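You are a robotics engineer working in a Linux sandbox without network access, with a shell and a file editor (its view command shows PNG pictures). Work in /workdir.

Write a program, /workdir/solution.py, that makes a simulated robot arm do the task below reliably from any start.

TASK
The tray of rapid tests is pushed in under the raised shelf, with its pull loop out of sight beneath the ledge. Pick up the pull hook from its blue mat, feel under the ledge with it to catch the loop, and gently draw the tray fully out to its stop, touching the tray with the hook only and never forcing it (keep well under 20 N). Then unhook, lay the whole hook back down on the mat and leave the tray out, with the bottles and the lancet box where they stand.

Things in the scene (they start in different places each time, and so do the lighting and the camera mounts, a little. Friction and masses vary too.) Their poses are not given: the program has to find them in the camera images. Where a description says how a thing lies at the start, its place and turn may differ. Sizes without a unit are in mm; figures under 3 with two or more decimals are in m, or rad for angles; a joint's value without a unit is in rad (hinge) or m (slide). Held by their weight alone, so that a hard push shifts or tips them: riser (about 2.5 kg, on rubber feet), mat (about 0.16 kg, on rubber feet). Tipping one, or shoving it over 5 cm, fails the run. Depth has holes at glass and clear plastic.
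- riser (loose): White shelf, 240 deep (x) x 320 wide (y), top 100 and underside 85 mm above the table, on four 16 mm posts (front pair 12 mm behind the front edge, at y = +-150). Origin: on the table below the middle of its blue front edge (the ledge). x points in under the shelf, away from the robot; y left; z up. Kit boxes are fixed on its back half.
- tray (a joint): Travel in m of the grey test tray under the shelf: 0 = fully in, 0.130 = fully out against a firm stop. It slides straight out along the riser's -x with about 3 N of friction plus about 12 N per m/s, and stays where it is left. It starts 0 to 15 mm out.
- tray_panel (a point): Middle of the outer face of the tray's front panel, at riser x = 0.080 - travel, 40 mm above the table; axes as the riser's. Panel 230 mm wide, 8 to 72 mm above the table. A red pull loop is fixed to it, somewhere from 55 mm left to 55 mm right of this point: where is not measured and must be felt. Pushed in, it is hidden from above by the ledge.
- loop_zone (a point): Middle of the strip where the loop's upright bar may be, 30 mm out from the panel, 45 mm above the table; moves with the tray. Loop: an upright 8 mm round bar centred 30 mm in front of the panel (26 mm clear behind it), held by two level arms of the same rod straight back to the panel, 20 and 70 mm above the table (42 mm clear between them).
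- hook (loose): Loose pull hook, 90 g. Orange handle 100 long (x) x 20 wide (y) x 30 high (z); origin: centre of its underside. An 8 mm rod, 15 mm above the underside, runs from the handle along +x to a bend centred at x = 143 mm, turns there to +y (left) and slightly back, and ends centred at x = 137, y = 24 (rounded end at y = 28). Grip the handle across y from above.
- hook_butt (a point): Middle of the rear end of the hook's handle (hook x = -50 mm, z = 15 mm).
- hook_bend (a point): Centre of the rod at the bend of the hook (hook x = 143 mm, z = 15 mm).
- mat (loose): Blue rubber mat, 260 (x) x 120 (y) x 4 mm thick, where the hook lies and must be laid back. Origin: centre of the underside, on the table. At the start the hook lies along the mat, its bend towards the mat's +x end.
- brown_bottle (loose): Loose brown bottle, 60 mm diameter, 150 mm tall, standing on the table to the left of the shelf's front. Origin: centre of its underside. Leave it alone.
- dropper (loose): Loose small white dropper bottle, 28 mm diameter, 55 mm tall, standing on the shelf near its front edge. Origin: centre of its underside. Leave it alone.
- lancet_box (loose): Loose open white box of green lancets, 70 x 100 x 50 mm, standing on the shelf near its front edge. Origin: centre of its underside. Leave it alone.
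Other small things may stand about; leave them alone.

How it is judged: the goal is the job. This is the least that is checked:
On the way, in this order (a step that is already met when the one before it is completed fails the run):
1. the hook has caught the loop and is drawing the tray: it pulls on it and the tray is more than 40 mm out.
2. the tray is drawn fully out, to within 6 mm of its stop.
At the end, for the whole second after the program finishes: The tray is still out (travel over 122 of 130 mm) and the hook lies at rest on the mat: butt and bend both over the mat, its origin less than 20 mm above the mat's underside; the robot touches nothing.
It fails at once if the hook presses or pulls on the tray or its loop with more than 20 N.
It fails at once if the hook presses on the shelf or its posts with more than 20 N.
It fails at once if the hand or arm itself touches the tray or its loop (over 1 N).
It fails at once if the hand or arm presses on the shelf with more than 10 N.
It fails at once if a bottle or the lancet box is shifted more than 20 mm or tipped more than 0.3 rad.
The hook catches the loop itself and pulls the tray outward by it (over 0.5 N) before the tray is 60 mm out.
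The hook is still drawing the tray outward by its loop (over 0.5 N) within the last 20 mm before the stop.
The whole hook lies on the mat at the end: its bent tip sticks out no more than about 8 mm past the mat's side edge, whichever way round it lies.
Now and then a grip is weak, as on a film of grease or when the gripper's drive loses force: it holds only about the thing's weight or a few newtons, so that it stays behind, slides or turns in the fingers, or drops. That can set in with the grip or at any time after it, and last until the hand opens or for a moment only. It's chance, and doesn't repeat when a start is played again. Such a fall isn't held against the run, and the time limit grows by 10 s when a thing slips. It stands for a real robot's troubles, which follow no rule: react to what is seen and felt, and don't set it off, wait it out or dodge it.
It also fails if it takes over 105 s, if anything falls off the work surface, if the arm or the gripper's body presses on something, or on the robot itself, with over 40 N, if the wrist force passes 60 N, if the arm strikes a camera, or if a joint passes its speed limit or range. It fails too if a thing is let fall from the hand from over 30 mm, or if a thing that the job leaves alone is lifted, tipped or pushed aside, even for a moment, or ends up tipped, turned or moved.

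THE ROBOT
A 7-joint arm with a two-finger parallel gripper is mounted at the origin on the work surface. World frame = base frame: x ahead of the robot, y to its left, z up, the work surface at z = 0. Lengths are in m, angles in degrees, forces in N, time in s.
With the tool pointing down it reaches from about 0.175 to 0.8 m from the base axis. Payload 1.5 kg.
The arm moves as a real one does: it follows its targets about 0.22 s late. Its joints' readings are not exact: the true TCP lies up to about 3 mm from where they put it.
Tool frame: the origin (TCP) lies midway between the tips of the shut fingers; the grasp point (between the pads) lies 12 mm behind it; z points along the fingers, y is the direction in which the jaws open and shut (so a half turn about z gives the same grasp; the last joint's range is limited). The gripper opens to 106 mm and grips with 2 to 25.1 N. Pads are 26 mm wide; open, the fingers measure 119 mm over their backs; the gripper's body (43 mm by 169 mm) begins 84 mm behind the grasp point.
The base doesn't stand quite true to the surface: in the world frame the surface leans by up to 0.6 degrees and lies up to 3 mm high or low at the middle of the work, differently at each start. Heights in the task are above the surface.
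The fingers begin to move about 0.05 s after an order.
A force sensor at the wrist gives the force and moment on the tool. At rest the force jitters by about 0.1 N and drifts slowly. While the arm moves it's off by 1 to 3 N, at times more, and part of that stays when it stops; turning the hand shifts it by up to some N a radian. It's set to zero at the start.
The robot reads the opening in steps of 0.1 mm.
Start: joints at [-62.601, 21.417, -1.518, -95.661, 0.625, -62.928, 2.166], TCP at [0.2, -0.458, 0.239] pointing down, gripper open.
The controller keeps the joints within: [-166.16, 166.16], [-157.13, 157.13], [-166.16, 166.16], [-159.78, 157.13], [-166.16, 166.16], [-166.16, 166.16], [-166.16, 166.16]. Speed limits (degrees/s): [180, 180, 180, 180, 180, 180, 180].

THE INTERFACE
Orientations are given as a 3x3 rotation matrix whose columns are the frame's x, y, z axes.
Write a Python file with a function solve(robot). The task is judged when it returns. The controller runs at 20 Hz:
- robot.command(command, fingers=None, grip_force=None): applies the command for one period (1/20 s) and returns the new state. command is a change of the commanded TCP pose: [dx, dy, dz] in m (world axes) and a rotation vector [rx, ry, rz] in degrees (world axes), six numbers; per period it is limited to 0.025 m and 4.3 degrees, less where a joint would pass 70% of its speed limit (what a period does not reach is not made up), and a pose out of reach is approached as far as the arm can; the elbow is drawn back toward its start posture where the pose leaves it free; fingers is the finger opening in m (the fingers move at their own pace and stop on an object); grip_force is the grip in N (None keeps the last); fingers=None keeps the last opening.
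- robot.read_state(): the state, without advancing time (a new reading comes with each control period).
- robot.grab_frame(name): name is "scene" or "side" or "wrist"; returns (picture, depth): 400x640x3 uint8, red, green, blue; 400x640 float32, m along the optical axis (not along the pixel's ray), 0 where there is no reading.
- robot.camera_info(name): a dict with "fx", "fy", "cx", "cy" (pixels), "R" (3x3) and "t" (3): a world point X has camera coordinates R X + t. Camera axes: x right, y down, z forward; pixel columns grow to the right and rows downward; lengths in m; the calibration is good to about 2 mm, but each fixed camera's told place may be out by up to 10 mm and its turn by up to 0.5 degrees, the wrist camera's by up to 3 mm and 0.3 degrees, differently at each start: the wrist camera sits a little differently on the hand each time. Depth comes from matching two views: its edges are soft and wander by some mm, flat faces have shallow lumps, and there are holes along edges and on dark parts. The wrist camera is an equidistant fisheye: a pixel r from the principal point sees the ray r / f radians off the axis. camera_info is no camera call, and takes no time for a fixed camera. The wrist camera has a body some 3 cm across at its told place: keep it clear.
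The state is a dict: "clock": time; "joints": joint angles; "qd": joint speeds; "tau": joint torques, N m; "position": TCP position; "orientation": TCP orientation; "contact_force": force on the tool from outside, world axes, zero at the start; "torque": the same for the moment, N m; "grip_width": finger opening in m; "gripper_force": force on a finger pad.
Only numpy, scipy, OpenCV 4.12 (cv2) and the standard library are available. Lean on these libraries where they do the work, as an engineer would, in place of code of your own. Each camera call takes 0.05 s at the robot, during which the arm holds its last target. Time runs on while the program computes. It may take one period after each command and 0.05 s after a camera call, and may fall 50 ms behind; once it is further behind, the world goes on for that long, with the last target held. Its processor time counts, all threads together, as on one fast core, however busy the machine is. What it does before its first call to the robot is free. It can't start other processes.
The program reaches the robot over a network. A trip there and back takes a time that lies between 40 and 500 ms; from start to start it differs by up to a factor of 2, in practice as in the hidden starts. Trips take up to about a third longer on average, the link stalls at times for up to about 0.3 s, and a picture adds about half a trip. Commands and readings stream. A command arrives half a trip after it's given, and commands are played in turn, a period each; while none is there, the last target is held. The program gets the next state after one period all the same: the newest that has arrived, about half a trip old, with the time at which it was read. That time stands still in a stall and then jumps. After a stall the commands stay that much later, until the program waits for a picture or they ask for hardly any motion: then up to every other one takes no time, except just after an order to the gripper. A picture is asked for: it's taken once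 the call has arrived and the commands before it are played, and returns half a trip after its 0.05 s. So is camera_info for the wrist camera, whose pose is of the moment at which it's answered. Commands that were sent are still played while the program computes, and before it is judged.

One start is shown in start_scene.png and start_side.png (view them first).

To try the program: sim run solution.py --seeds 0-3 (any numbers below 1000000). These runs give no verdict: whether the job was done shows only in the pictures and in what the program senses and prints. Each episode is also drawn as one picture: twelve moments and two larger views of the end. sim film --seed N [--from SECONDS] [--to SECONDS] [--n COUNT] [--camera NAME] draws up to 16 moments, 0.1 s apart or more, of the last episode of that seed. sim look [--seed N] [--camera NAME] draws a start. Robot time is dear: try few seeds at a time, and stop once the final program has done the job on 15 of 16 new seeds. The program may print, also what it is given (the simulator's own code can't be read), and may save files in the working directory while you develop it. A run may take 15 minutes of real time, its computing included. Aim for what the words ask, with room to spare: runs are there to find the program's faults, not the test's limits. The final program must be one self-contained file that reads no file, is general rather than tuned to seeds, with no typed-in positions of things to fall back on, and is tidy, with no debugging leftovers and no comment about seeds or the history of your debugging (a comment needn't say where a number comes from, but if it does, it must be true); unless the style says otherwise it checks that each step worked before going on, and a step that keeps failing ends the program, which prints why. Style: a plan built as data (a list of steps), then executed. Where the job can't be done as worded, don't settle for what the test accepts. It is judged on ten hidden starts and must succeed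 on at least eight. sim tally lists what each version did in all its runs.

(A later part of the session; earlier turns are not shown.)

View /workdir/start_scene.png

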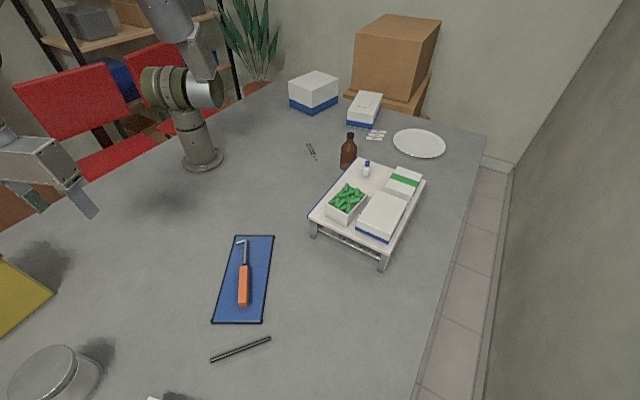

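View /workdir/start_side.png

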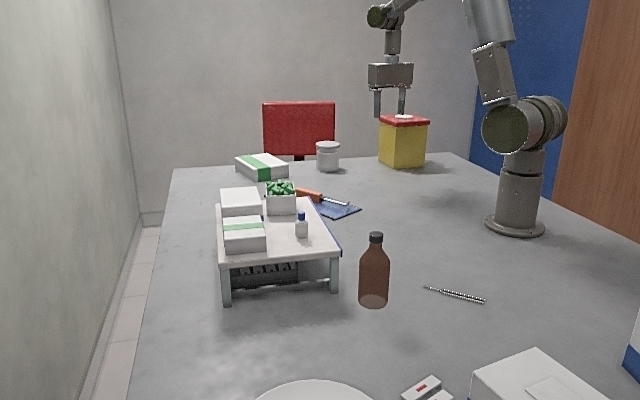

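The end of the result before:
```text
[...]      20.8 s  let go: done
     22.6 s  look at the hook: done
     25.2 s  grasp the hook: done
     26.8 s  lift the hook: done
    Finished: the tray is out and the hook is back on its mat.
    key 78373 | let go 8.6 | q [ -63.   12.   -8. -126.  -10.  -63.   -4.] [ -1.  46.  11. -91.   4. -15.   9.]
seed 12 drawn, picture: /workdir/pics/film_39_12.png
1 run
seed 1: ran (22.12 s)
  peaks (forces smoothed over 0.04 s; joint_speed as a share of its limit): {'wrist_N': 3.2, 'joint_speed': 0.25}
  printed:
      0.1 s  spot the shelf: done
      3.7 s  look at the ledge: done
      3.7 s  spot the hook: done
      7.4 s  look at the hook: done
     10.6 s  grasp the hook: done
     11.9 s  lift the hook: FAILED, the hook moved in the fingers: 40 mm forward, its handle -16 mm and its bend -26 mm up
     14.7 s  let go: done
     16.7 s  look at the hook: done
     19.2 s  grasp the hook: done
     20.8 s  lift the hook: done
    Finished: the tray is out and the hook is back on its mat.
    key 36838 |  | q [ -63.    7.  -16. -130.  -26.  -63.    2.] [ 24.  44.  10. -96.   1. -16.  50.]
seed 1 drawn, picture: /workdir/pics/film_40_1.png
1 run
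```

```bash
cd /workdir; sed -n 255,790p solution.py; awk 'length>100{print FILENAME": "FNR}' solution.py
```

```text

def find_held_hook(view, tool):
    """The hook in the tool's frame, or None. The pads leave it free only to slide and pitch."""
    in_plane = np.array([1, 0, 1])
    for top, length, _ in handle_tops(view):
        top = inv(tool) @ top
        if length > 0.03 and abs(top[1, 3]) < 0.01:
            forward = top[:3, 0] * np.sign(top[0, 0])
            front = top[:3, 3] + forward * length / 2
            edge = frame(front * in_plane, forward * in_plane, top[:3, 2] * in_plane)
            return edge @ pose((-HANDLE_LENGTH / 2, 0, -HANDLE_HEIGHT))
    return None


def find_loop(view, shelf, felt_y):
    """The tray's travel and the loop's y, from the red loop; None while the ledge hides it."""
    red = view.red & ~ndimage.binary_dilation(ndimage.binary_opening(view.orange), iterations=4)
    x, y, z = transform(inv(shelf), view.points[red]).T
    loop = (abs(y - felt_y) < 0.025) & (z > 0.012) & (z < 0.08) & (x > -0.1) & (x < PANEL_X)
    if loop.sum() < 50:
        return None
    return BAR_X - ROD_RADIUS - np.percentile(x[loop], 3), np.median(y[loop])


# ---------------------------------------------------------------- moving and feeling

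def tool_pose(state):
    return rigid(state["orientation"], state["position"])


def is_gripping(state):
    return (abs(state["grip_width"] - HANDLE_WIDTH) < 0.005
            and state["gripper_force"] > 0.4 * GRIP_FORCE)


class Arm:
    """Straight moves, touch-guarded moves, the gripper and the wrist camera."""

    def __init__(self, robot):
        self.robot = robot
        info = robot.camera_info("wrist")
        self.states = deque([robot.read_state()], maxlen=60)
        self.rays = pixel_rays(info, fisheye=True)
        self.camera = inv(self.tool) @ camera_pose(info)
        self.target = self.tool
        self.yaw = heading(self.target)     # not wrapped, so it tells how the wrist is wound
        self.gripping = False

    @property
    def state(self):
        return self.states[-1]

    @property
    def tool(self):
        return tool_pose(self.state)

    def wrench(self, samples):
        """Force and moment, averaged over the latest readings."""
        latest = list(self.states)[-samples:]
        return np.mean([[*s["contact_force"], *s["torque"]] for s in latest], axis=0)

    def step(self, target, **gripper):
        """Command one period, and watch over the grip."""
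        way, turn = target[:3, 3] - self.target[:3, 3], turn_between(self.target, target)
        state = self.robot.command([*way, *np.degrees(turn)], **gripper)
        if state["clock"] > self.state["clock"]:
            self.states.append(state)
        self.yaw += wrap(heading(target) - self.yaw)
        self.target = target
        if self.gripping and not is_gripping(state):
            self.gripping = False
            raise Slipped(f"the grip went to {state['gripper_force']:.0f} N "
                          f"at an opening of {mm(state['grip_width'])}")

    def wait_for(self, condition, seconds):
        for _ in range(round(seconds / PERIOD)):
            self.step(self.target)
            if condition():
                return True
        return False

    def settle(self):
        """Wait until the last command has had time to act and the arm stands still."""
        earliest = self.state["clock"] + 0.55

        def still():
            return (self.state["clock"] > earliest and len(self.states) > 4
                    and norm(self.state["position"] - self.states[-4]["position"]) < 0.0005)

        self.wait_for(still, 2.0)

    def move(self, goal, speed=0.2, turn_rate=1.2):
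        """Go straight to a pose, turning the way the last joint allows; back off from a bump."""
        start, yaw = self.target, self.yaw
        turn = wrap(heading(goal) - yaw)
        winding = yaw + turn - bearing(goal)
        if abs(turn) > 0.5 and not MAX_WINDING - 2 * np.pi <= winding <= MAX_WINDING:
            turn -= np.sign(winding) * 2 * np.pi
        tilt = turn_between(pose(yaw=-yaw) @ start, pose(yaw=-yaw - turn) @ goal)
        lean = Rotation.from_matrix((pose(yaw=-yaw) @ start)[:3, :3])
        way = goal[:3, 3] - start[:3, 3]
        wrist_turn = max(abs(turn), abs(turn - bearing(goal) + bearing(start)), norm(tilt))
        periods = int(max(norm(way) / speed, wrist_turn / turn_rate) / PERIOD) + 1
        progress = np.cumsum(np.convolve(np.ones(periods), np.ones(6)))
        rest = self.wrench(4)
        for share in progress / progress[-1]:
            rotation = (Rotation.from_euler("z", yaw + share * turn)
                        * Rotation.from_rotvec(share * tilt) * lean)
            self.step(rigid(rotation.as_matrix(), start[:3, 3] + share * way))
            force = norm((self.wrench(2) - rest)[:3])
            if force > BUMP_FORCE:
                self.back_off(-0.003 * way / max(norm(way), 1e-6))
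                raise Failed(f"met {force:.0f} N on the way")

    def back_off(self, offset):
        """Take the target back at once to where the arm was last read, plus an offset."""
        goal = self.tool[:3, 3] + offset
        while norm(way := goal - self.target[:3, 3]) > 1e-6:
            self.step(shifted(self.target, way * min(1, 0.012 / norm(way))))

    def feel(self, direction, distance, speed, touched):
        """Creep along until touched(change of wrench) holds, and tell whether it did.

        The target waits whenever it gets far ahead of the readings, so that a slow link
        cannot make the arm press on.
        """
        start, rest = self.target, self.wrench(4)
        lead, gone = 0.4 * speed + 0.002, 0.0
        for _ in range(round((2 * distance / speed + 1.5) / PERIOD)):
            reached = (self.tool[:3, 3] - start[:3, 3]) @ direction
            if reached > distance - 0.001:
                break
            gone = min(gone + speed * PERIOD, distance, max(gone, reached + lead))
            self.step(shifted(start, direction * gone))
            if touched(self.wrench(2) - rest):
                return True
        return False

    def set_fingers(self, opening):
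        """Order an opening without waiting for it."""
        self.gripping = False
        self.step(self.target, fingers=opening, grip_force=GRIP_FORCE)

    def look(self, free=True):
        """A wrist view at rest. If a free arm stands off its target, the record is corrected."""
        self.settle()
        picture, depth = self.robot.grab_frame("wrist")
        self.states.append(self.robot.read_state())
        if free and (norm(self.tool[:3, 3] - self.target[:3, 3]) > 0.002
                     or norm(turn_between(self.target, self.tool)) > 0.007):
            self.target = self.tool
        return View(picture, depth, self.rays, self.tool @ self.camera)


# ---------------------------------------------------------------- the steps

class Job:
    """What is known about the scene, and the steps that act on it."""

    def __init__(self, robot):
        self.robot = robot
        self.arm = Arm(robot)
        self.shelf = self.mat = None
        self.hook = None            # the hook in the world, as last seen lying or let go
        self.held = None            # the hook in the tool's frame, while it is held
        self.loop_y = None          # where along the panel the loop was felt
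        self.unloaded = None        # the wrench with the hook in the loop, touching nothing
        self.travel = START_TRAVEL  # how far out the tray may be
        self.drawn = False

    # Places for the hook's bend, in the riser's frame

    def bend(self, tool=None):
        """Where the bend is with the tool at a pose, by default at its target."""
        tool = self.arm.target if tool is None else tool
        return transform(inv(self.shelf) @ tool @ self.held, BEND)

    def entry_y(self):
        """The line along which the hook's tip passes to the right of the loop."""
        rightmost = -LOOP_RANGE if self.loop_y is None else self.loop_y
        return rightmost - ROD_RADIUS - TIP[1] - 0.008

    def panel_x(self):
        """Just touching the panel."""
        return PANEL_X - self.travel - ROD_RADIUS

    def clear_x(self):
        """Clear in front of both the ledge and the loop."""
        return min(0.0, BAR_X - self.travel) - 0.025

    def hook_at(self, x, y):
        """The hook's world pose with its bend here, level at the loop's height, pointing in."""
        return self.shelf @ pose(np.array([x, y, LOOP_Z]) - BEND)

    def hook_on_mat(self):
        """The hook's world pose in the middle of the mat, pointing away from the robot."""
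        mat = min((self.mat, self.mat @ pose(yaw=np.pi)),
                  key=lambda m: abs(wrap(heading(m) - bearing(m))))
        middle = (BUTT[0] + BEND[0] + ROD_RADIUS) / 2, (TIP[1] - HANDLE_WIDTH / 2) / 2
        return mat @ pose((-middle[0], -middle[1], MAT_TOP))

    # Parts of steps

    def move_bend(self, x, y, speed):
        self.arm.move(self.hook_at(x, y) @ inv(self.held), speed)

    def carry(self, hook):
        """Carry the hook low to a pose, round the shelf's right front corner.

        It is turned only in front of the shelf, far enough out to swing clear.
        """
        start = inv(self.shelf) @ self.arm.target
        goal = inv(self.shelf) @ hook @ inv(self.held)
        swing = BEND[0] + ROD_RADIUS - GRASP_AT[0]
        turning_x = min(0.0, PANEL_X - self.travel) - swing - 0.02
        corner_y = -SHELF_WIDTH / 2 - 0.06
        route = [rigid(end[:3, :3], (turning_x, max(end[1, 3], corner_y), end[2, 3]))
                 for end in (start, goal) if end[0, 3] > turning_x + 0.007]
        for waypoint in route + [goal]:
            self.arm.move(self.shelf @ waypoint)

    def set_down(self, height):
        """Lower the hook, now this high above the table, until it rests; open the hand."""
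        arm, up = self.arm, self.shelf[:3, 2]
        hover = min(height, MAT_TOP + 0.005)
        if height > hover:
            arm.move(shifted(arm.target, (hover - height) * up), speed=0.05)
            arm.settle()
        arm.feel(-up, max(hover, 0) + 0.002, 0.004, lambda change: change[:3] @ up > 1.5)
        self.open_hand()

    def open_hand(self):
        arm = self.arm
        arm.set_fingers(OPEN)
        require(arm.wait_for(lambda: arm.state["grip_width"] > OPEN - 0.01, 2.0),
                "the hand does not open")
        self.held = None

    def look_from_above(self, height):
        """Rise, go over the hook's last known place and look down on it."""
        arm = self.arm
        above = pose((*self.hook[:2, 3], height), heading(self.hook)) @ GRASP
        arm.move(shifted(arm.target, (0, 0, max(0, above[2, 3] - arm.target[2, 3]))), speed=0.25)
        arm.set_fingers(WIDE_OPEN)
        arm.move(above, speed=0.3)
        return arm.look()

    def scene_view(self):
        info = self.robot.camera_info("scene")
        picture, depth = self.robot.grab_frame("scene")
        return View(picture, depth, pixel_rays(info, fisheye=False), camera_pose(info))

    def see_travel(self, view):
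        """Read the travel off a view, once the loop has been felt and if it is in sight."""
        loop = None if self.loop_y is None else find_loop(view, self.shelf, self.loop_y)
        if loop is None:
            return None
        travel, self.loop_y = loop
        self.travel = np.clip(travel, 0, FULL_TRAVEL)
        return travel

    def check_grip(self, view):
        """Measure the hook in the hand, where it must not have moved."""
        held = find_held_hook(view, self.arm.tool)
        if held is None:
            raise Slipped("the hook is not seen in the hand")
        change = inv(self.held) @ held
        slide, _, rise = transform(change, BEND) - BEND
        self.held = held
        if abs(slide) > 0.007 or abs(rise) > 0.008 or abs(change[2, 3]) > 0.006:
            raise Slipped(f"the hook moved in the fingers: {mm(slide)} forward, "
                          f"its handle {mm(change[2, 3])} and its bend {mm(rise)} up")

    # Conditions

    def to_spot(self):
        return self.hook is None

    def holding(self):
        return self.held is not None

    def to_draw(self):
        return not self.drawn

    def to_catch(self):
        """The tray has still to be drawn, and the hook is not behind the loop's bar."""
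        x, y, _ = self.bend()
        caught = (self.loop_y is not None and 0 < self.loop_y - y < 0.018
                  and x > BAR_X - self.travel + ROD_RADIUS)
        return not (self.drawn or caught)

    def to_back_out(self):
        return self.to_catch() and self.at_tray()

    def at_tray(self):
        x, y, _ = self.bend()
        pointing_in = abs(heading(inv(self.shelf) @ self.arm.target)) < 0.5
        return pointing_in and x > self.clear_x() + 0.005 and abs(y) < SHELF_WIDTH / 2

    # Steps

    def spot_shelf(self):
        shelf = find_shelf(self.scene_view())
        self.shelf = pose((*shelf[:2, 3], 0), heading(shelf))

    def spot_hook(self):
        self.hook = find_hook(self.scene_view())
        if self.hook is None:
            self.hook = find_hook(self.arm.look())
        require(self.hook is not None, "no camera sees the hook")

    def look_at_ledge(self):
        for height in (0.10, 0.18):
            viewpoint = pose((-0.11, 0.02, height), pitch=-HAND_TILT, roll=np.pi)
            self.arm.move(self.shelf @ viewpoint, speed=0.35)
            shelf = measure_ledge(self.arm.look(), self.shelf)
            if shelf is not None:
                self.shelf = shelf
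                return
        raise Failed("the ledge is not wholly in view")

    def let_go(self):
        """After a slip: put down what is left in the fingers, so as to grasp it anew."""
        arm = self.arm
        arm.gripping = False
        self.travel = max(self.travel, START_TRAVEL)
        self.hook = arm.tool @ self.held
        if arm.target[2, 3] < arm.tool[2, 3] - 0.003:       # break off a descent
            arm.back_off(np.zeros(3))
        held = find_held_hook(arm.look(free=False), arm.tool)
        if arm.state["grip_width"] < ROD_RADIUS:
            self.open_hand()
            return
        held = self.held if held is None else held
        self.hook = arm.tool @ held
        gripped = np.clip(inv(held)[0, 3], -HANDLE_LENGTH / 2, HANDLE_LENGTH / 2)
        self.set_down(transform(inv(self.shelf) @ self.hook, (gripped, 0, 0))[2])

    def look_at_hook(self):
        close_by = norm(self.arm.target[:2, 3] - self.hook[:2, 3]) < 0.05
        for height in (0.10 if close_by else 0.18, 0.24):
            view = self.look_from_above(height)
            hook = find_hook(view)
            if self.mat is None:
                self.mat = find_mat(view)
            if hook is not None and self.mat is not None:
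                break
        self.hook = hook
        require(hook is not None, "the hook is not in view")
        require(self.mat is not None, "the mat is not in view")
        self.see_travel(view)

    def grasp(self):
        arm = self.arm
        goal = pose(self.hook[:3, 3], heading(self.hook), -np.arcsin(self.hook[2, 0])) @ GRASP
        arm.set_fingers(OPEN)
        arm.move(shifted(goal, (0, 0, 0.04)))
        arm.move(goal, speed=0.07)
        arm.settle()
        arm.set_fingers(0.0)
        self.held = inv(GRASP)
        firm = arm.wait_for(lambda: all(map(is_gripping, list(arm.states)[-3:])), 1.5)
        require(firm, "the fingers did not close firmly on the handle")
        arm.gripping = True

    def lift(self):
        hook = inv(self.shelf) @ self.arm.target @ self.held
        level = self.shelf @ pose((*hook[:2, 3], LOOP_Z - BEND[2]), heading(hook))
        self.arm.move(level @ inv(self.held), speed=0.06)
        self.check_grip(self.arm.look())

    def unhook(self):
        """Off the bar, out of the loop to the right, and back until clear."""
        x, y, _ = self.bend()
        if y > self.entry_y():
            if self.loop_y is not None and x > BAR_X - self.travel:
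                x = self.panel_x() - PANEL_GAP
                self.move_bend(x, y, speed=0.03)
            y = self.entry_y()
            self.move_bend(x, y, speed=0.04)
            self.arm.settle()
        self.move_bend(self.clear_x(), y, speed=0.1)
        view = self.arm.look()
        travel = self.see_travel(view)
        self.check_grip(view)
        if self.drawn:
            self.drawn = travel is not None and travel > FULL_TRAVEL - 0.005
            require(self.drawn, "the tray did not stay out")
            return f"the tray stands {mm(travel)} out"

    def carry_to_ledge(self):
        self.carry(self.hook_at(self.clear_x(), self.entry_y()))
        self.check_grip(self.arm.look())

    def feel_for_panel(self):
        arm, inward, y = self.arm, self.shelf[:3, 0], self.entry_y()
        self.move_bend(self.panel_x() - 0.008, y, speed=0.08)
        arm.settle()
        # Stopping just short of a tray that is fully in, the hook never meets its inner stop.
        fully_in = PANEL_X - ROD_RADIUS - 0.002
        deepest = min(fully_in, self.panel_x() + START_TRAVEL + 0.005)
        touched = arm.feel(inward, deepest - self.bend()[0], 0.008,
                           lambda change: change[:3] @ inward < -1.5)
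        if touched:
            arm.back_off(-0.003 * inward)
            arm.settle()
            reached = max(self.bend(tool_pose(state))[0] for state in arm.states)
            self.travel = max(0.0, PANEL_X - ROD_RADIUS - reached)
        else:
            self.travel = PANEL_X - ROD_RADIUS - deepest - 0.002
            require(deepest == fully_in, "the panel was not where expected")
        self.move_bend(self.panel_x() - PANEL_GAP, y, speed=0.03)
        self.check_grip(arm.look(free=False))
        return f"the tray is {mm(self.travel)} out"

    def feel_for_loop(self):
        """Slide left along the panel until the bar meets the hook's shaft."""
        arm, left, up = self.arm, self.shelf[:3, 1], self.shelf[:3, 2]
        touched = arm.feel(left, LOOP_RANGE + 0.002 - self.bend()[1], 0.014,
                           lambda change: change[3:] @ up < -0.13 or change[:3] @ left < -3.0)
        contact = self.bend(arm.tool)[1]
        arm.back_off(-0.003 * left)
        self.check_grip(arm.look(free=False))
        require(touched, "no loop was felt along the panel")
        self.loop_y = contact + 2 * ROD_RADIUS - 0.001
        self.unloaded = arm.wrench(4)
        return f"the loop is at y = {mm(self.loop_y)}"

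    def draw(self):
        """Pull in stages, making sure each time that the tray follows and the grip holds."""
        y = self.bend()[1]
        for stage in (0.045, 0.085, FULL_TRAVEL - 0.009):
            if stage < self.travel:
                continue
            self.move_bend(BAR_X + CROOK - stage, y, speed=0.035)
            view = self.arm.look(free=False)
            travel = self.see_travel(view)
            self.check_grip(view)
            if travel is None or travel < stage - 0.012:
                self.travel += START_TRAVEL
                self.loop_y = None
                raise Failed("the tray did not follow the hook")

    def draw_to_stop(self):
        arm, outward = self.arm, -self.shelf[:3, 0]
        pull = -(arm.wrench(4) - self.unloaded)[:3] @ outward
        rise = max(0.0, TRAY_FRICTION - pull) + 3.0
        beyond = self.bend()[0] - (BAR_X + CROOK - FULL_TRAVEL) + 0.009
        stopped = arm.feel(outward, beyond, 0.004, lambda change: change[:3] @ outward < -rise)
        arm.back_off(-0.003 * outward)
        view = arm.look(free=False)
        travel = self.see_travel(view)
        self.drawn = stopped and travel is not None and travel > FULL_TRAVEL - 0.005
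        self.check_grip(view)
        require(self.drawn, "the tray stuck short of its stop" if stopped else "no stop was felt")
        return f"the stop is at {mm(travel)}"

    def carry_to_mat(self):
        self.carry(self.hook_on_mat() @ pose((0, 0, LOOP_Z - BEND[2] - MAT_TOP)))
        self.check_grip(self.arm.look())

    def lay_down(self):
        self.hook = self.hook_on_mat()
        self.set_down(LOOP_Z - BEND[2])

    def check_result(self):
        hook = find_hook(self.look_from_above(0.10))
        require(hook is not None, "the hook is not in view")
        self.hook = hook
        x, y, z = transform(inv(self.mat) @ hook, [BUTT, BEND, TIP]).T
        margin = min(MAT_LENGTH / 2 - max(abs(x)), MAT_WIDTH / 2 - max(abs(y)))
        require(margin > 0.012 and max(z) < MAT_TOP + BEND[2] + 0.01,
                "the hook does not lie well on the mat")
        return f"the hook lies {mm(margin)} inside the mat's edge"


# ---------------------------------------------------------------- the plan

# A step runs if it has no condition or its condition holds, and raises Failed unless it has
# worked. The plan then goes back to the step named in resume_at, or after a slip to "let go".
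Step = namedtuple("Step", "name action condition resume_at")

PLAN = [
    Step("spot the shelf",     Job.spot_shelf,     None,            "spot the shelf"),
    Step("look at the ledge",  Job.look_at_ledge,  None,            "look at the ledge"),
    Step("let go",             Job.let_go,         Job.holding,     "let go"),
    Step("spot the hook",      Job.spot_hook,      Job.to_spot,     "spot the hook"),
    Step("look at the hook",   Job.look_at_hook,   None,            "spot the hook"),
    Step("grasp the hook",     Job.grasp,          None,            "let go"),
    Step("lift the hook",      Job.lift,           None,            "let go"),
    Step("back out",           Job.unhook,         Job.to_back_out, "back out"),
    Step("carry to the ledge", Job.carry_to_ledge, Job.to_catch,    "back out"),
    Step("feel for the panel", Job.feel_for_panel, Job.to_catch,    "back out"),
    Step("feel for the loop",  Job.feel_for_loop,  Job.to_catch,    "back out"),
    Step("draw the tray",      Job.draw,           Job.to_draw,     "back out"),
    Step("draw to the stop",   Job.draw_to_stop,   Job.to_draw,     "back out"),
    Step("unhook",             Job.unhook,         Job.at_tray,     "back out"),
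    Step("carry to the mat",   Job.carry_to_mat,   None,            "carry to the mat"),
    Step("lay the hook down",  Job.lay_down,       None,            "let go"),
    Step("check the result",   Job.check_result,   None,            "look at the hook"),
]


def solve(robot):
    job = Job(robot)
    names = [step.name for step in PLAN]
    failures = Counter()
    index = 0
    while index < len(PLAN):
        step = PLAN[index]
        index += 1
        if step.condition and not step.condition(job):
            continue
        try:
            outcome = step.action(job) or "done"
        except Failed as failure:
            outcome = f"FAILED, {failure}"
            failures[step.name] += 1
            index = names.index("let go" if isinstance(failure, Slipped) else step.resume_at)
        print(f"{job.arm.state['clock']:5.1f} s  {step.name}: {outcome}")
        if failures[step.name] >= MAX_FAILURES:
            print(f"Giving up: '{step.name}' has failed {MAX_FAILURES} times.")
            return
    print("Finished: the tray is out and the hook is back on its mat.")
```

```bash
cd /workdir; python3 - <<'E'
s=open('solution.py').read()
def rep(a,b,n=1):
    global s
    assert s.count(a)==n,(a,s.count(a))
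    s=s.replace(a,b)
rep('''    def set_down(self, height):
        """Lower the hook, now this high above the table, until it rests; open the hand."""
        arm, up = self.arm, self.shelf[:3, 2]
        hover = min(height, MAT_TOP + 0.005)
''','''    def set_down(self, height, measured=True):
        """Lower the hook, now this high above the table, until it rests; open the hand.

        The last of the way is felt, and all of it unless the height has been measured.
        """
        arm, up = self.arm, self.shelf[:3, 2]
        hover = min(height, MAT_TOP + 0.005) if measured else height
''')
rep('''        held = find_held_hook(arm.look(free=False), arm.tool)
        if arm.state''','''        seen = find_held_hook(arm.look(free=False), arm.tool)
        if arm.state''')
rep("held = self.held if held is None else held","held = self.held if seen is None else seen")
rep('''        self.set_down(transform(inv(self.shelf) @ self.hook, (gripped, 0, 0))[2])
''','''        height = transform(inv(self.shelf) @ self.hook, (gripped, 0, 0))[2]
        self.set_down(height, measured=seen is not None)
''')
rep('''        require(self.mat is not None, "the mat is not in view")
''','''        require(self.mat is not None, "the mat is not in view")
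        require((inv(view.table) @ hook)[2, 3] > -0.004, "the hook has rolled onto its side")
''')
open('solution.py','w').write(s)
E
sim run solution.py --seeds 100-107 | grep -v -e ': done' -e printed | cut -c1-200
```

```text
seed 100: ran (56.18 s)
  peaks (forces smoothed over 0.04 s; joint_speed as a share of its limit): {'wrist_N': 12.46, 'joint_speed': 0.31}
     21.7 s  feel for the panel: the tray is 11 mm out
     30.4 s  feel for the loop: the loop is at y = 8 mm
     42.0 s  draw to the stop: the stop is at 128 mm
     46.0 s  unhook: the tray stands 129 mm out
     54.7 s  check the result: the hook lies 33 mm inside the mat's edge
    Finished: the tray is out and the hook is back on its mat.
seed 101: ran (64.14 s)
  peaks (forces smoothed over 0.04 s; joint_speed as a share of its limit): {'wrist_N': 8.02, 'joint_speed': 0.37}
      9.9 s  lift the hook: FAILED, the grip went to 8 N at an opening of 20 mm
     28.9 s  feel for the panel: the tray is 4 mm out
     40.0 s  feel for the loop: the loop is at y = 45 mm
     50.8 s  draw to the stop: the stop is at 128 mm
     54.5 s  unhook: the tray stands 129 mm out
     62.8 s  check the result: the hook lies 32 mm inside the mat's edge
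    Finished: the tray is out and the hook is back on its mat.
seed 102: ran (53.19 s)
  peaks (forces smoothed over 0.04 s; joint_speed as a share of its limit): {'wrist_N': 7.49, 'joint_speed': 0.44}
     22.2 s  feel for the panel: the tray is 8 mm out
     29.5 s  feel for the loop: the loop is at y = -6 mm
     40.4 s  draw to the stop: the stop is at 128 mm
     44.2 s  unhook: the tray stands 130 mm out
     51.8 s  check the result: the hook lies 33 mm inside the mat's edge
    Finished: the tray is out and the hook is back on its mat.
seed 103: ran (50.1 s)
  peaks (forces smoothed over 0.04 s; joint_speed as a share of its limit): {'wrist_N': 12.03, 'joint_speed': 0.24}
     20.7 s  feel for the panel: the tray is 8 mm out
     25.3 s  feel for the loop: the loop is at y = -43 mm
     36.2 s  draw to the stop: the stop is at 129 mm
     40.0 s  unhook: the tray stands 130 mm out
     48.7 s  check the result: the hook lies 33 mm inside the mat's edge
    Finished: the tray is out and the hook is back on its mat.
seed 104: ran (55.57 s)
  peaks (forces smoothed over 0.04 s; joint_speed as a share of its limit): {'wrist_N': 8.35, 'joint_speed': 0.3}
     21.2 s  feel for the panel: the tray is 4 mm out
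     31.1 s  feel for the loop: the loop is at y = 26 mm
     41.7 s  draw to the stop: the stop is at 129 mm
     45.6 s  unhook: the tray stands 130 mm out
     54.2 s  check the result: the hook lies 33 mm inside the mat's edge
    Finished: the tray is out and the hook is back on its mat.
seed 105: ran (58.72 s)
  peaks (forces smoothed over 0.04 s; joint_speed as a share of its limit): {'wrist_N': 10.65, 'joint_speed': 0.56}
     27.3 s  feel for the panel: the tray is 3 mm out
     32.9 s  feel for the loop: the loop is at y = -31 mm
     44.4 s  draw to the stop: the stop is at 129 mm
     48.2 s  unhook: the tray stands 130 mm out
     57.3 s  check the result: the hook lies 33 mm inside the mat's edge
    Finished: the tray is out and the hook is back on its mat.
seed 106: ran (51.51 s)
  peaks (forces smoothed over 0.04 s; joint_speed as a share of its limit): {'wrist_N': 7.59, 'joint_speed': 0.52}
     22.9 s  feel for the panel: the tray is 10 mm out
     27.7 s  feel for the loop: the loop is at y = -41 mm
     38.6 s  draw to the stop: the stop is at 129 mm
     42.4 s  unhook: the tray stands 130 mm out
     50.1 s  check the result: the hook lies 33 mm inside the mat's edge
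    Finished: the tray is out and the hook is back on its mat.
seed 107: ran (51.5 s)
  peaks (forces smoothed over 0.04 s; joint_speed as a share of its limit): {'wrist_N': 7.97, 'joint_speed': 0.4}
     21.9 s  feel for the panel: the tray is 5 mm out
     26.4 s  feel for the loop: the loop is at y = -46 mm
     37.9 s  draw to the stop: the stop is at 130 mm
     41.6 s  unhook: the tray stands 132 mm out
     50.1 s  check the result: the hook lies 33 mm inside the mat's edge
    Finished: the tray is out and the hook is back on its mat.
seed 100 drawn, picture: /workdir/pics/film_48_100.png
seed 101 drawn, picture: /workdir/pics/film_48_101.png
seed 102 drawn, picture: /workdir/pics/film_48_102.png
seed 103 drawn, picture: /workdir/pics/film_48_103.png
seed 104 drawn, picture: /workdir/pics/film_48_104.png
seed 105 drawn, picture: /workdir/pics/film_48_105.png
seed 106 drawn, picture: /workdir/pics/film_48_106.png
seed 107 drawn, picture: /workdir/pics/film_48_107.png
8 run
```

```bash
cd /workdir; sim run solution.py --seeds 108-115 | grep -v -e ': done' -e printed -e drawn | cut -c1-200; python3 - <<'E'
import cv2,glob,numpy as np
for n,r in enumerate((range(100,108),range(108,116))):
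    I=[]
    for s in r:
        im=cv2.imread(glob.glob(f'pics/film_*_{s}.png')[-1])[675:].copy();cv2.putText(im,str(s),(480,60),0,1.5,(0,255,255),3);I.append(cv2.resize(im,None,fx=.8,fy=.8,interpolation=cv2.INTER_AREA))
    cv2.imwrite(f'pics/end{n}.png',np.vstack([np.hstack(I[i:i+2]) for i in range(0,8,2)]))
E
```

View /workdir/pics/end0.png

View /workdir/pics/end1.png

View /workdir/pics/film_48_101.png

```text
seed 108: ran (49.85 s)
  peaks (forces smoothed over 0.04 s; joint_speed as a share of its limit): {'wrist_N': 9.77, 'joint_speed': 0.26}
     21.2 s  feel for the panel: the tray is 3 mm out
     25.4 s  feel for the loop: the loop is at y = -49 mm
     36.5 s  draw to the stop: the stop is at 130 mm
     40.4 s  unhook: the tray stands 130 mm out
     48.5 s  check the result: the hook lies 33 mm inside the mat's edge
    Finished: the tray is out and the hook is back on its mat.
seed 109: ran (51.44 s)
  peaks (forces smoothed over 0.04 s; joint_speed as a share of its limit): {'wrist_N': 8.15, 'joint_speed': 0.3}
     21.0 s  feel for the panel: the tray is 7 mm out
     26.6 s  feel for the loop: the loop is at y = -32 mm
     37.3 s  draw to the stop: the stop is at 128 mm
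     41.2 s  unhook: the tray stands 130 mm out
     50.1 s  check the result: the hook lies 33 mm inside the mat's edge
    Finished: the tray is out and the hook is back on its mat.
seed 110: ran (56.91 s)
  peaks (forces smoothed over 0.04 s; joint_speed as a share of its limit): {'wrist_N': 8.87, 'joint_speed': 0.21}
     21.9 s  feel for the panel: the tray is 3 mm out
     32.5 s  feel for the loop: the loop is at y = 41 mm
     43.2 s  draw to the stop: the stop is at 128 mm
     47.0 s  unhook: the tray stands 129 mm out
     55.5 s  check the result: the hook lies 33 mm inside the mat's edge
    Finished: the tray is out and the hook is back on its mat.
seed 111: ran (56.98 s)
  peaks (forces smoothed over 0.04 s; joint_speed as a share of its limit): {'wrist_N': 12.17, 'joint_speed': 0.58}
     25.7 s  feel for the panel: the tray is 8 mm out
     30.5 s  feel for the loop: the loop is at y = -45 mm
     42.0 s  draw to the stop: the stop is at 129 mm
     46.0 s  unhook: the tray stands 130 mm out
     55.6 s  check the result: the hook lies 33 mm inside the mat's edge
    Finished: the tray is out and the hook is back on its mat.
seed 112: ran (54.16 s)
  peaks (forces smoothed over 0.04 s; joint_speed as a share of its limit): {'wrist_N': 9.49, 'joint_speed': 0.26}
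     20.9 s  feel for the panel: the tray is 0 mm out
     28.6 s  feel for the loop: the loop is at y = -1 mm
     40.2 s  draw to the stop: the stop is at 128 mm
     44.1 s  unhook: the tray stands 129 mm out
     52.8 s  check the result: the hook lies 32 mm inside the mat's edge
    Finished: the tray is out and the hook is back on its mat.
seed 113: ran (71.28 s)
  peaks (forces smoothed over 0.04 s; joint_speed as a share of its limit): {'wrist_N': 9.08, 'joint_speed': 0.23}
     11.5 s  lift the hook: FAILED, the grip went to 6 N at an opening of 20 mm
     33.0 s  feel for the panel: the tray is 3 mm out
     44.9 s  feel for the loop: the loop is at y = 55 mm
     56.1 s  draw to the stop: the stop is at 128 mm
     60.2 s  unhook: the tray stands 129 mm out
     69.9 s  check the result: the hook lies 33 mm inside the mat's edge
    Finished: the tray is out and the hook is back on its mat.
seed 114: ran (55.47 s)
  peaks (forces smoothed over 0.04 s; joint_speed as a share of its limit): {'wrist_N': 8.2, 'joint_speed': 0.6}
     22.7 s  feel for the panel: the tray is 8 mm out
     31.4 s  feel for the loop: the loop is at y = 15 mm
     42.0 s  draw to the stop: the stop is at 129 mm
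     45.6 s  unhook: the tray stands 129 mm out
     54.1 s  check the result: the hook lies 33 mm inside the mat's edge
    Finished: the tray is out and the hook is back on its mat.
seed 115: ran (54.48 s)
  peaks (forces smoothed over 0.04 s; joint_speed as a share of its limit): {'wrist_N': 7.93, 'joint_speed': 0.58}
     24.6 s  feel for the panel: the tray is 0 mm out
     29.4 s  feel for the loop: the loop is at y = -43 mm
     40.2 s  draw to the stop: the stop is at 130 mm
     44.0 s  unhook: the tray stands 130 mm out
     53.1 s  check the result: the hook lies 33 mm inside the mat's edge
    Finished: the tray is out and the hook is back on its mat.
8 run
```

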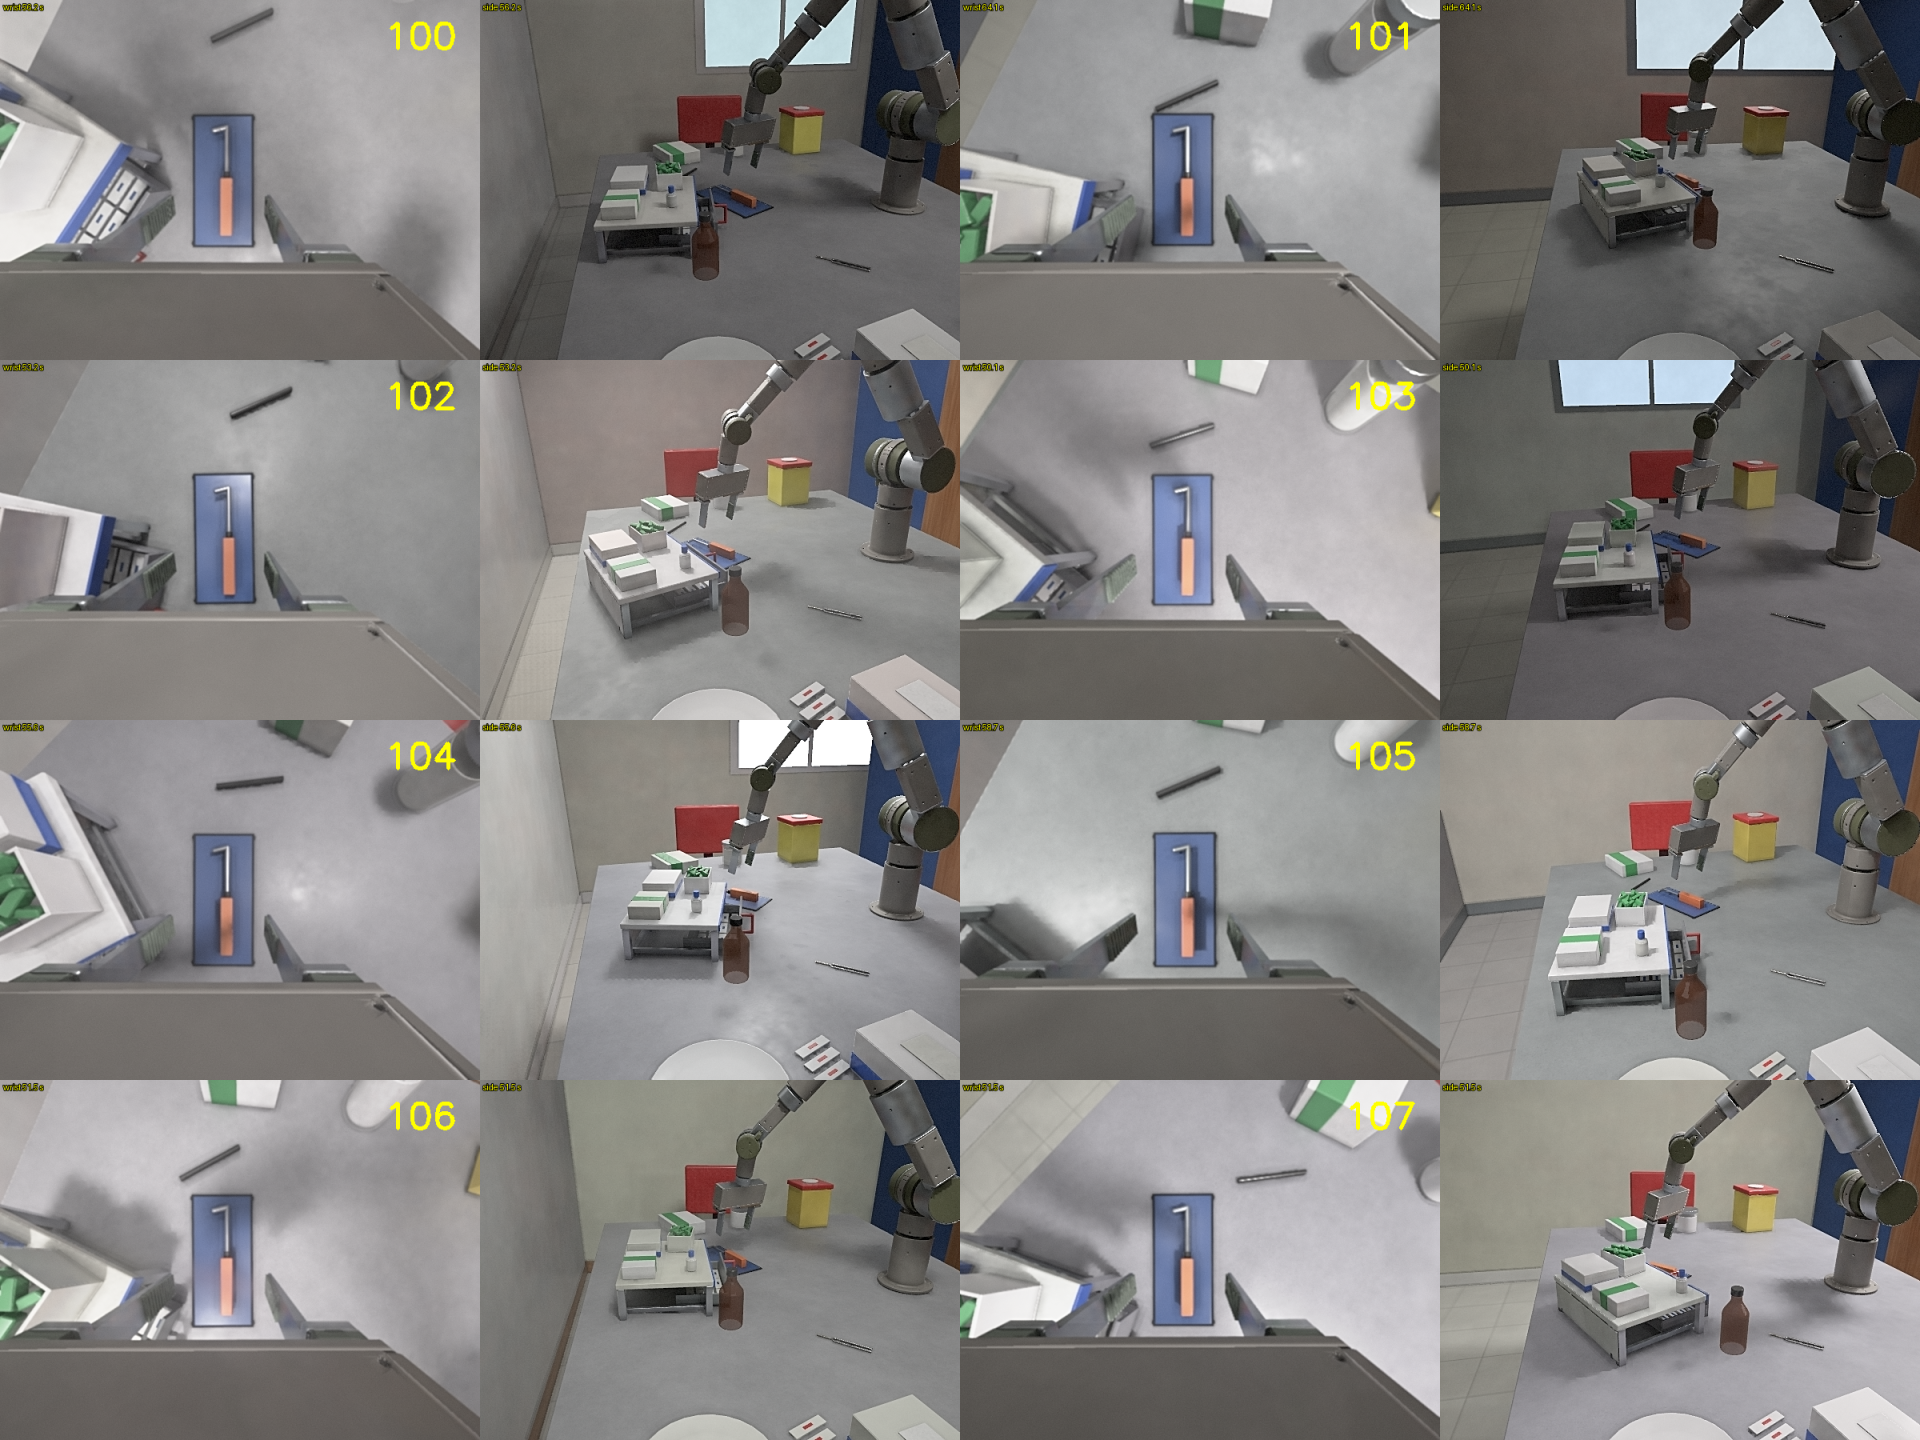

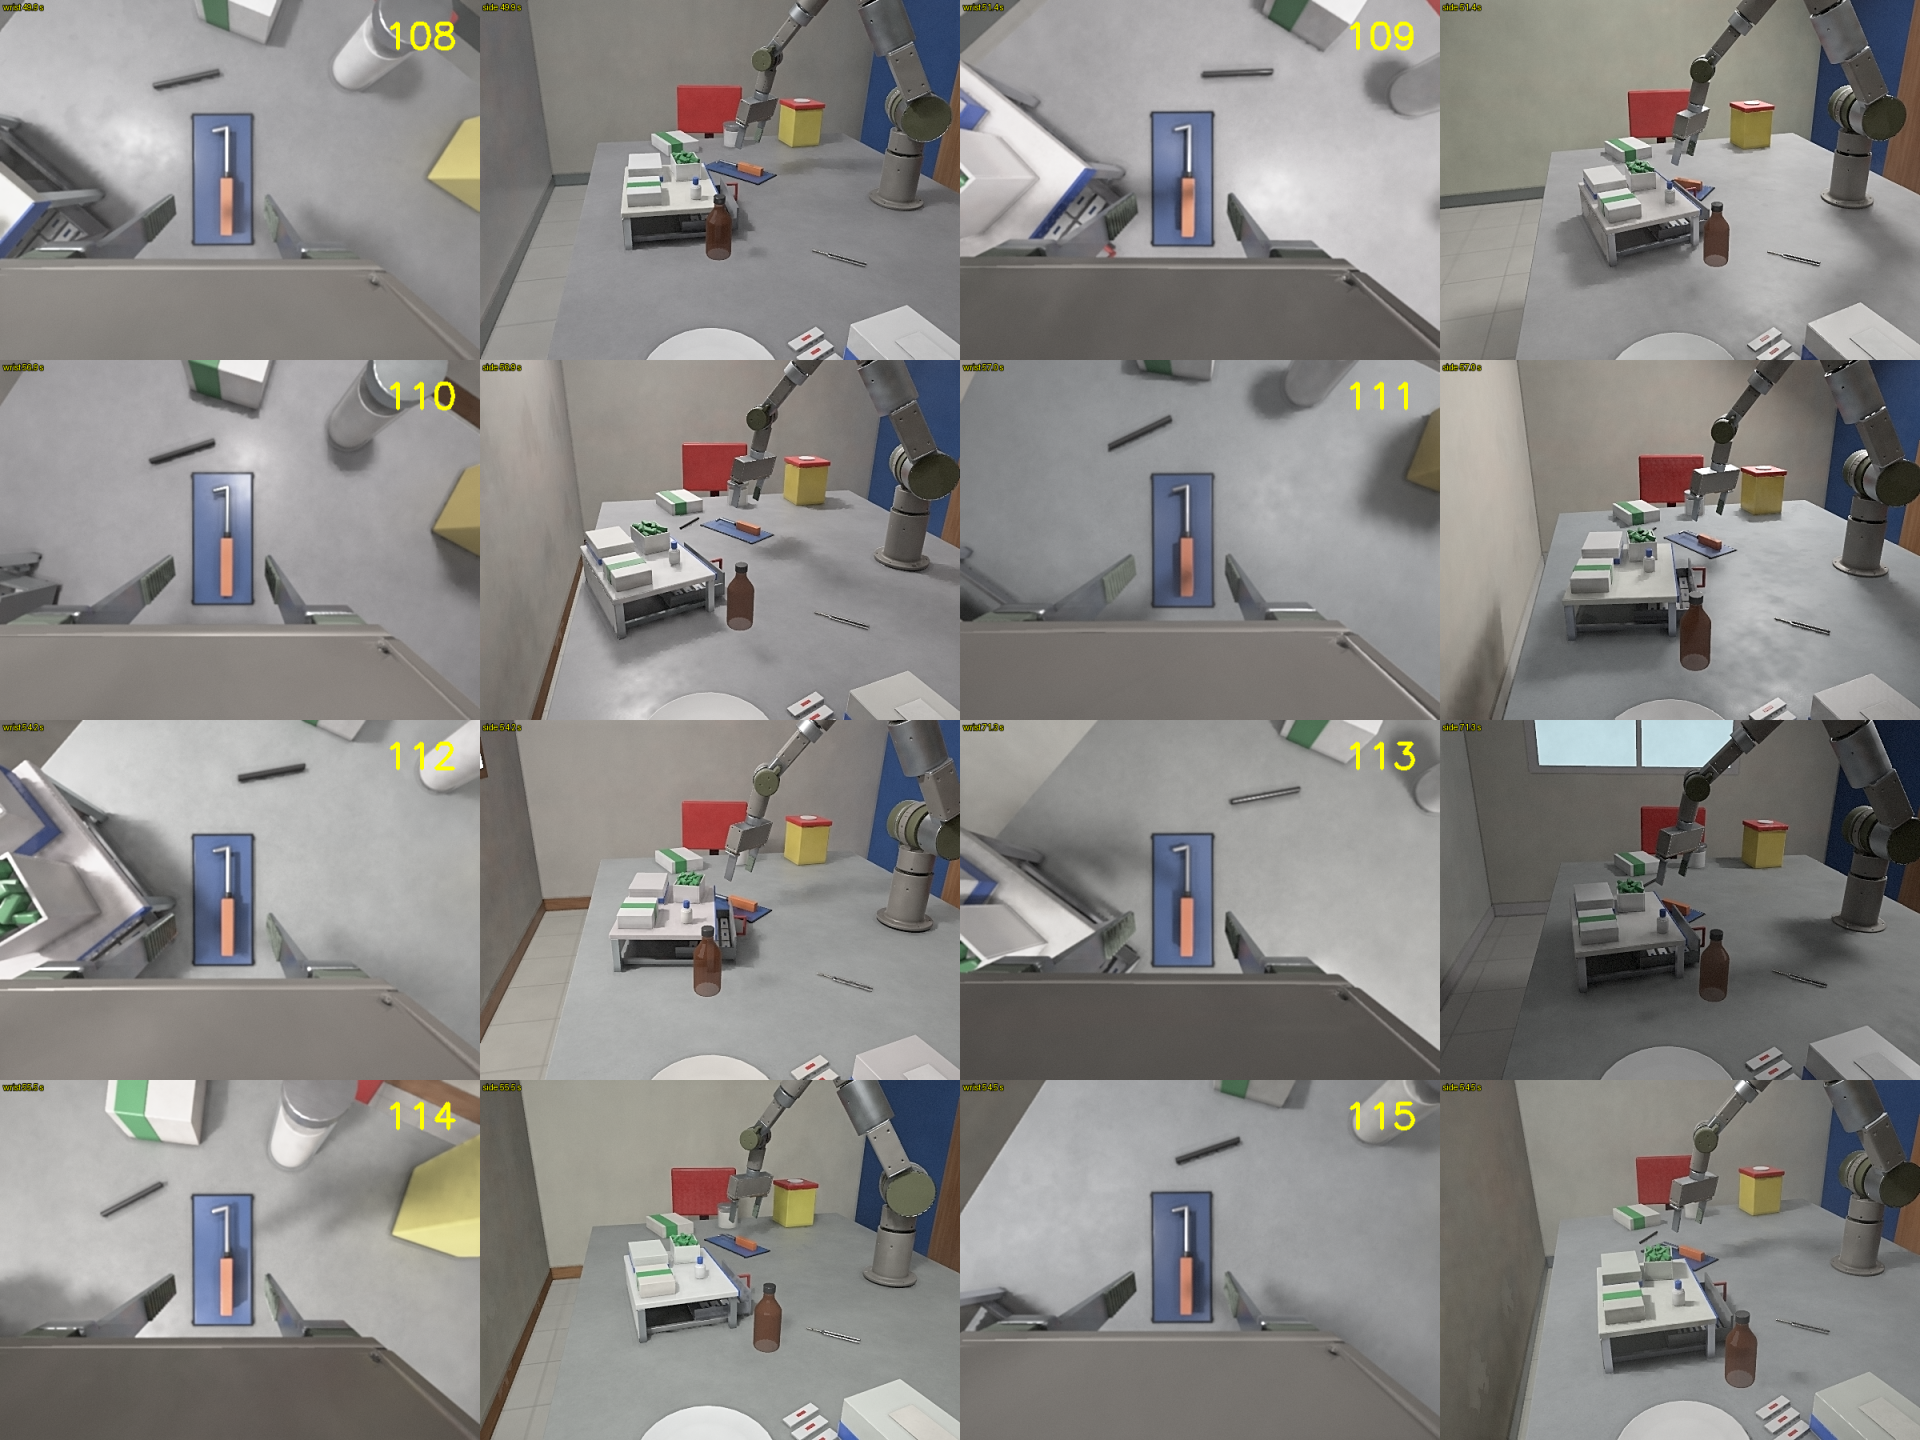

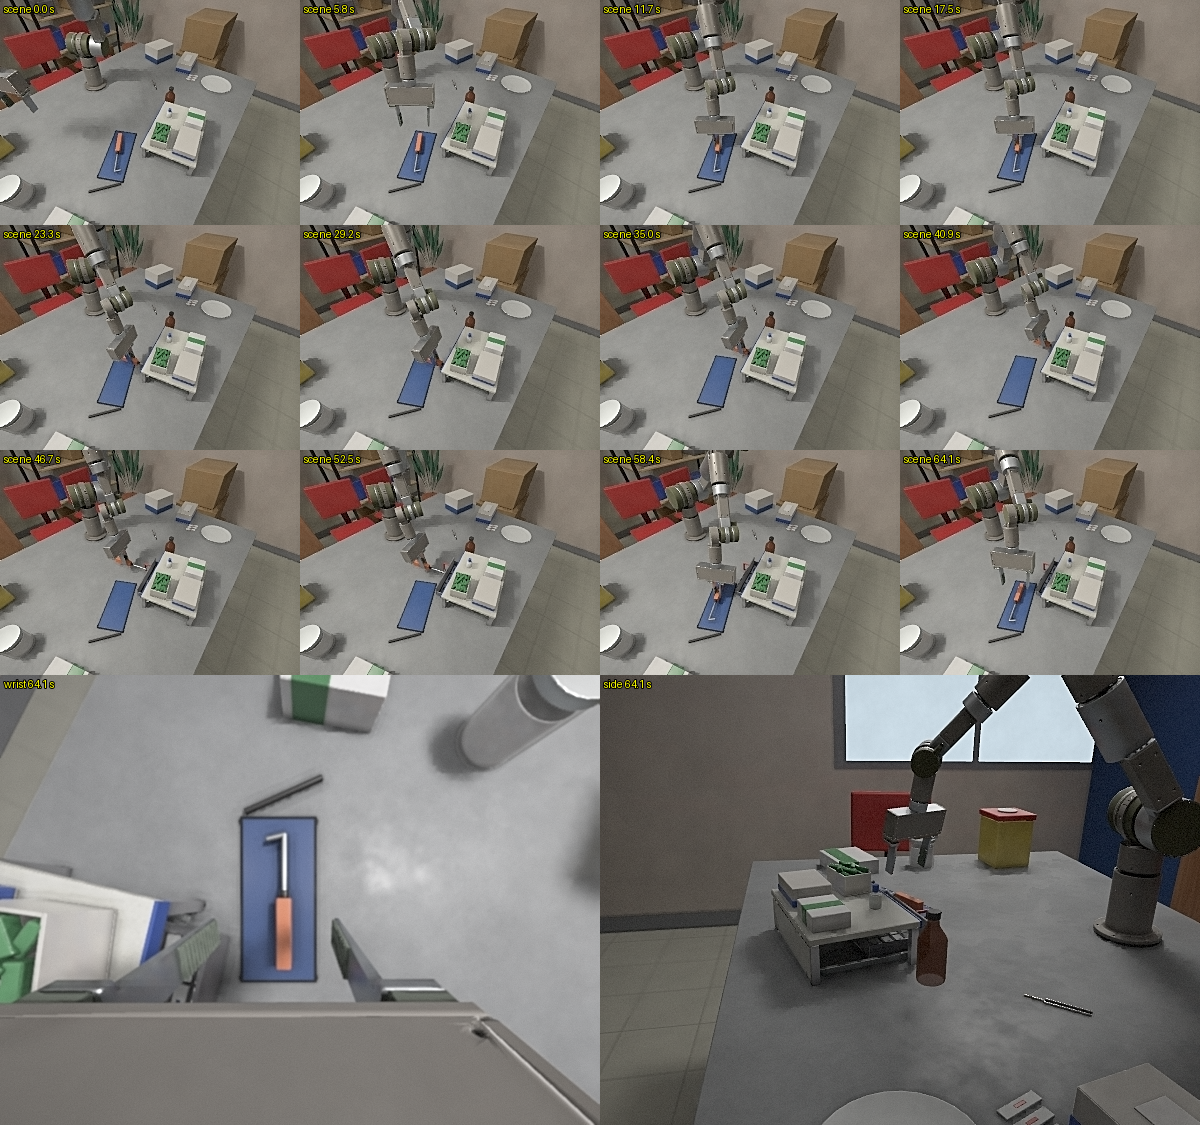

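```bash
cd /workdir; sim tally; mkdir -p dev; mv probe*.py v?.py t?.py show.py plot.py dev.py wrap.txt looks.txt data dev/; rm -rf __pycache__; ls; grep -n -i -E 'seed|debug|open\(|pickle' solution.py
```

```text
versions 1-1: 2 runs
version 2, probe.py: 1 runs, on seeds 0; peak wrist force 1 N, highest fall 0 mm, largest shift of a thing to be left alone 0 mm
version 3, probe3.py: 12 runs, on seeds 4-15; peak wrist force 0 N, highest fall 0 mm, largest shift of a thing to be left alone 0 mm
version 4, dev.py: 1 runs, on seeds 0; peak wrist force 3 N, highest fall 0 mm, largest shift of a thing to be left alone 0 mm
version 5, dev.py: 1 runs, on seeds 0; peak wrist force 30 N, highest fall 0 mm, largest shift of a thing to be left alone 0 mm
version 6, dev.py: 4 runs, on seeds 1-4; peak wrist force 13 N, highest fall 0 mm, largest shift of a thing to be left alone 0 mm
version 7, dev.py: 4 runs, on seeds 0-3; peak wrist force 14 N, highest fall 21 mm, largest shift of a thing to be left alone 0 mm
version 8, dev.py: 4 runs, on seeds 0-1,3-4; peak wrist force 15 N, highest fall 17 mm, largest shift of a thing to be left alone 0 mm
version 9, dev.py: 1 runs, on seeds 8; peak wrist force 7 N, highest fall 0 mm, largest shift of a thing to be left alone 0 mm
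version 10, dev.py: 5 runs, on seeds 10-14; peak wrist force 12 N, highest fall 0 mm, largest shift of a thing to be left alone 0 mm
version 11, dev.py: 2 runs, on seeds 8,13; peak wrist force 11 N, highest fall 0 mm, largest shift of a thing to be left alone 0 mm
version 12, dev.py: 3 runs, on seeds 1,10,12; peak wrist force 9 N, highest fall 1 mm, largest shift of a thing to be left alone 0 mm
version 13, solution.py as it stands: 16 runs, on seeds 100-115; peak wrist force 12 N, highest fall 0 mm, largest shift of a thing to be left alone 0 mm
dev
pics
solution.py
start_scene.png
start_side.png
```

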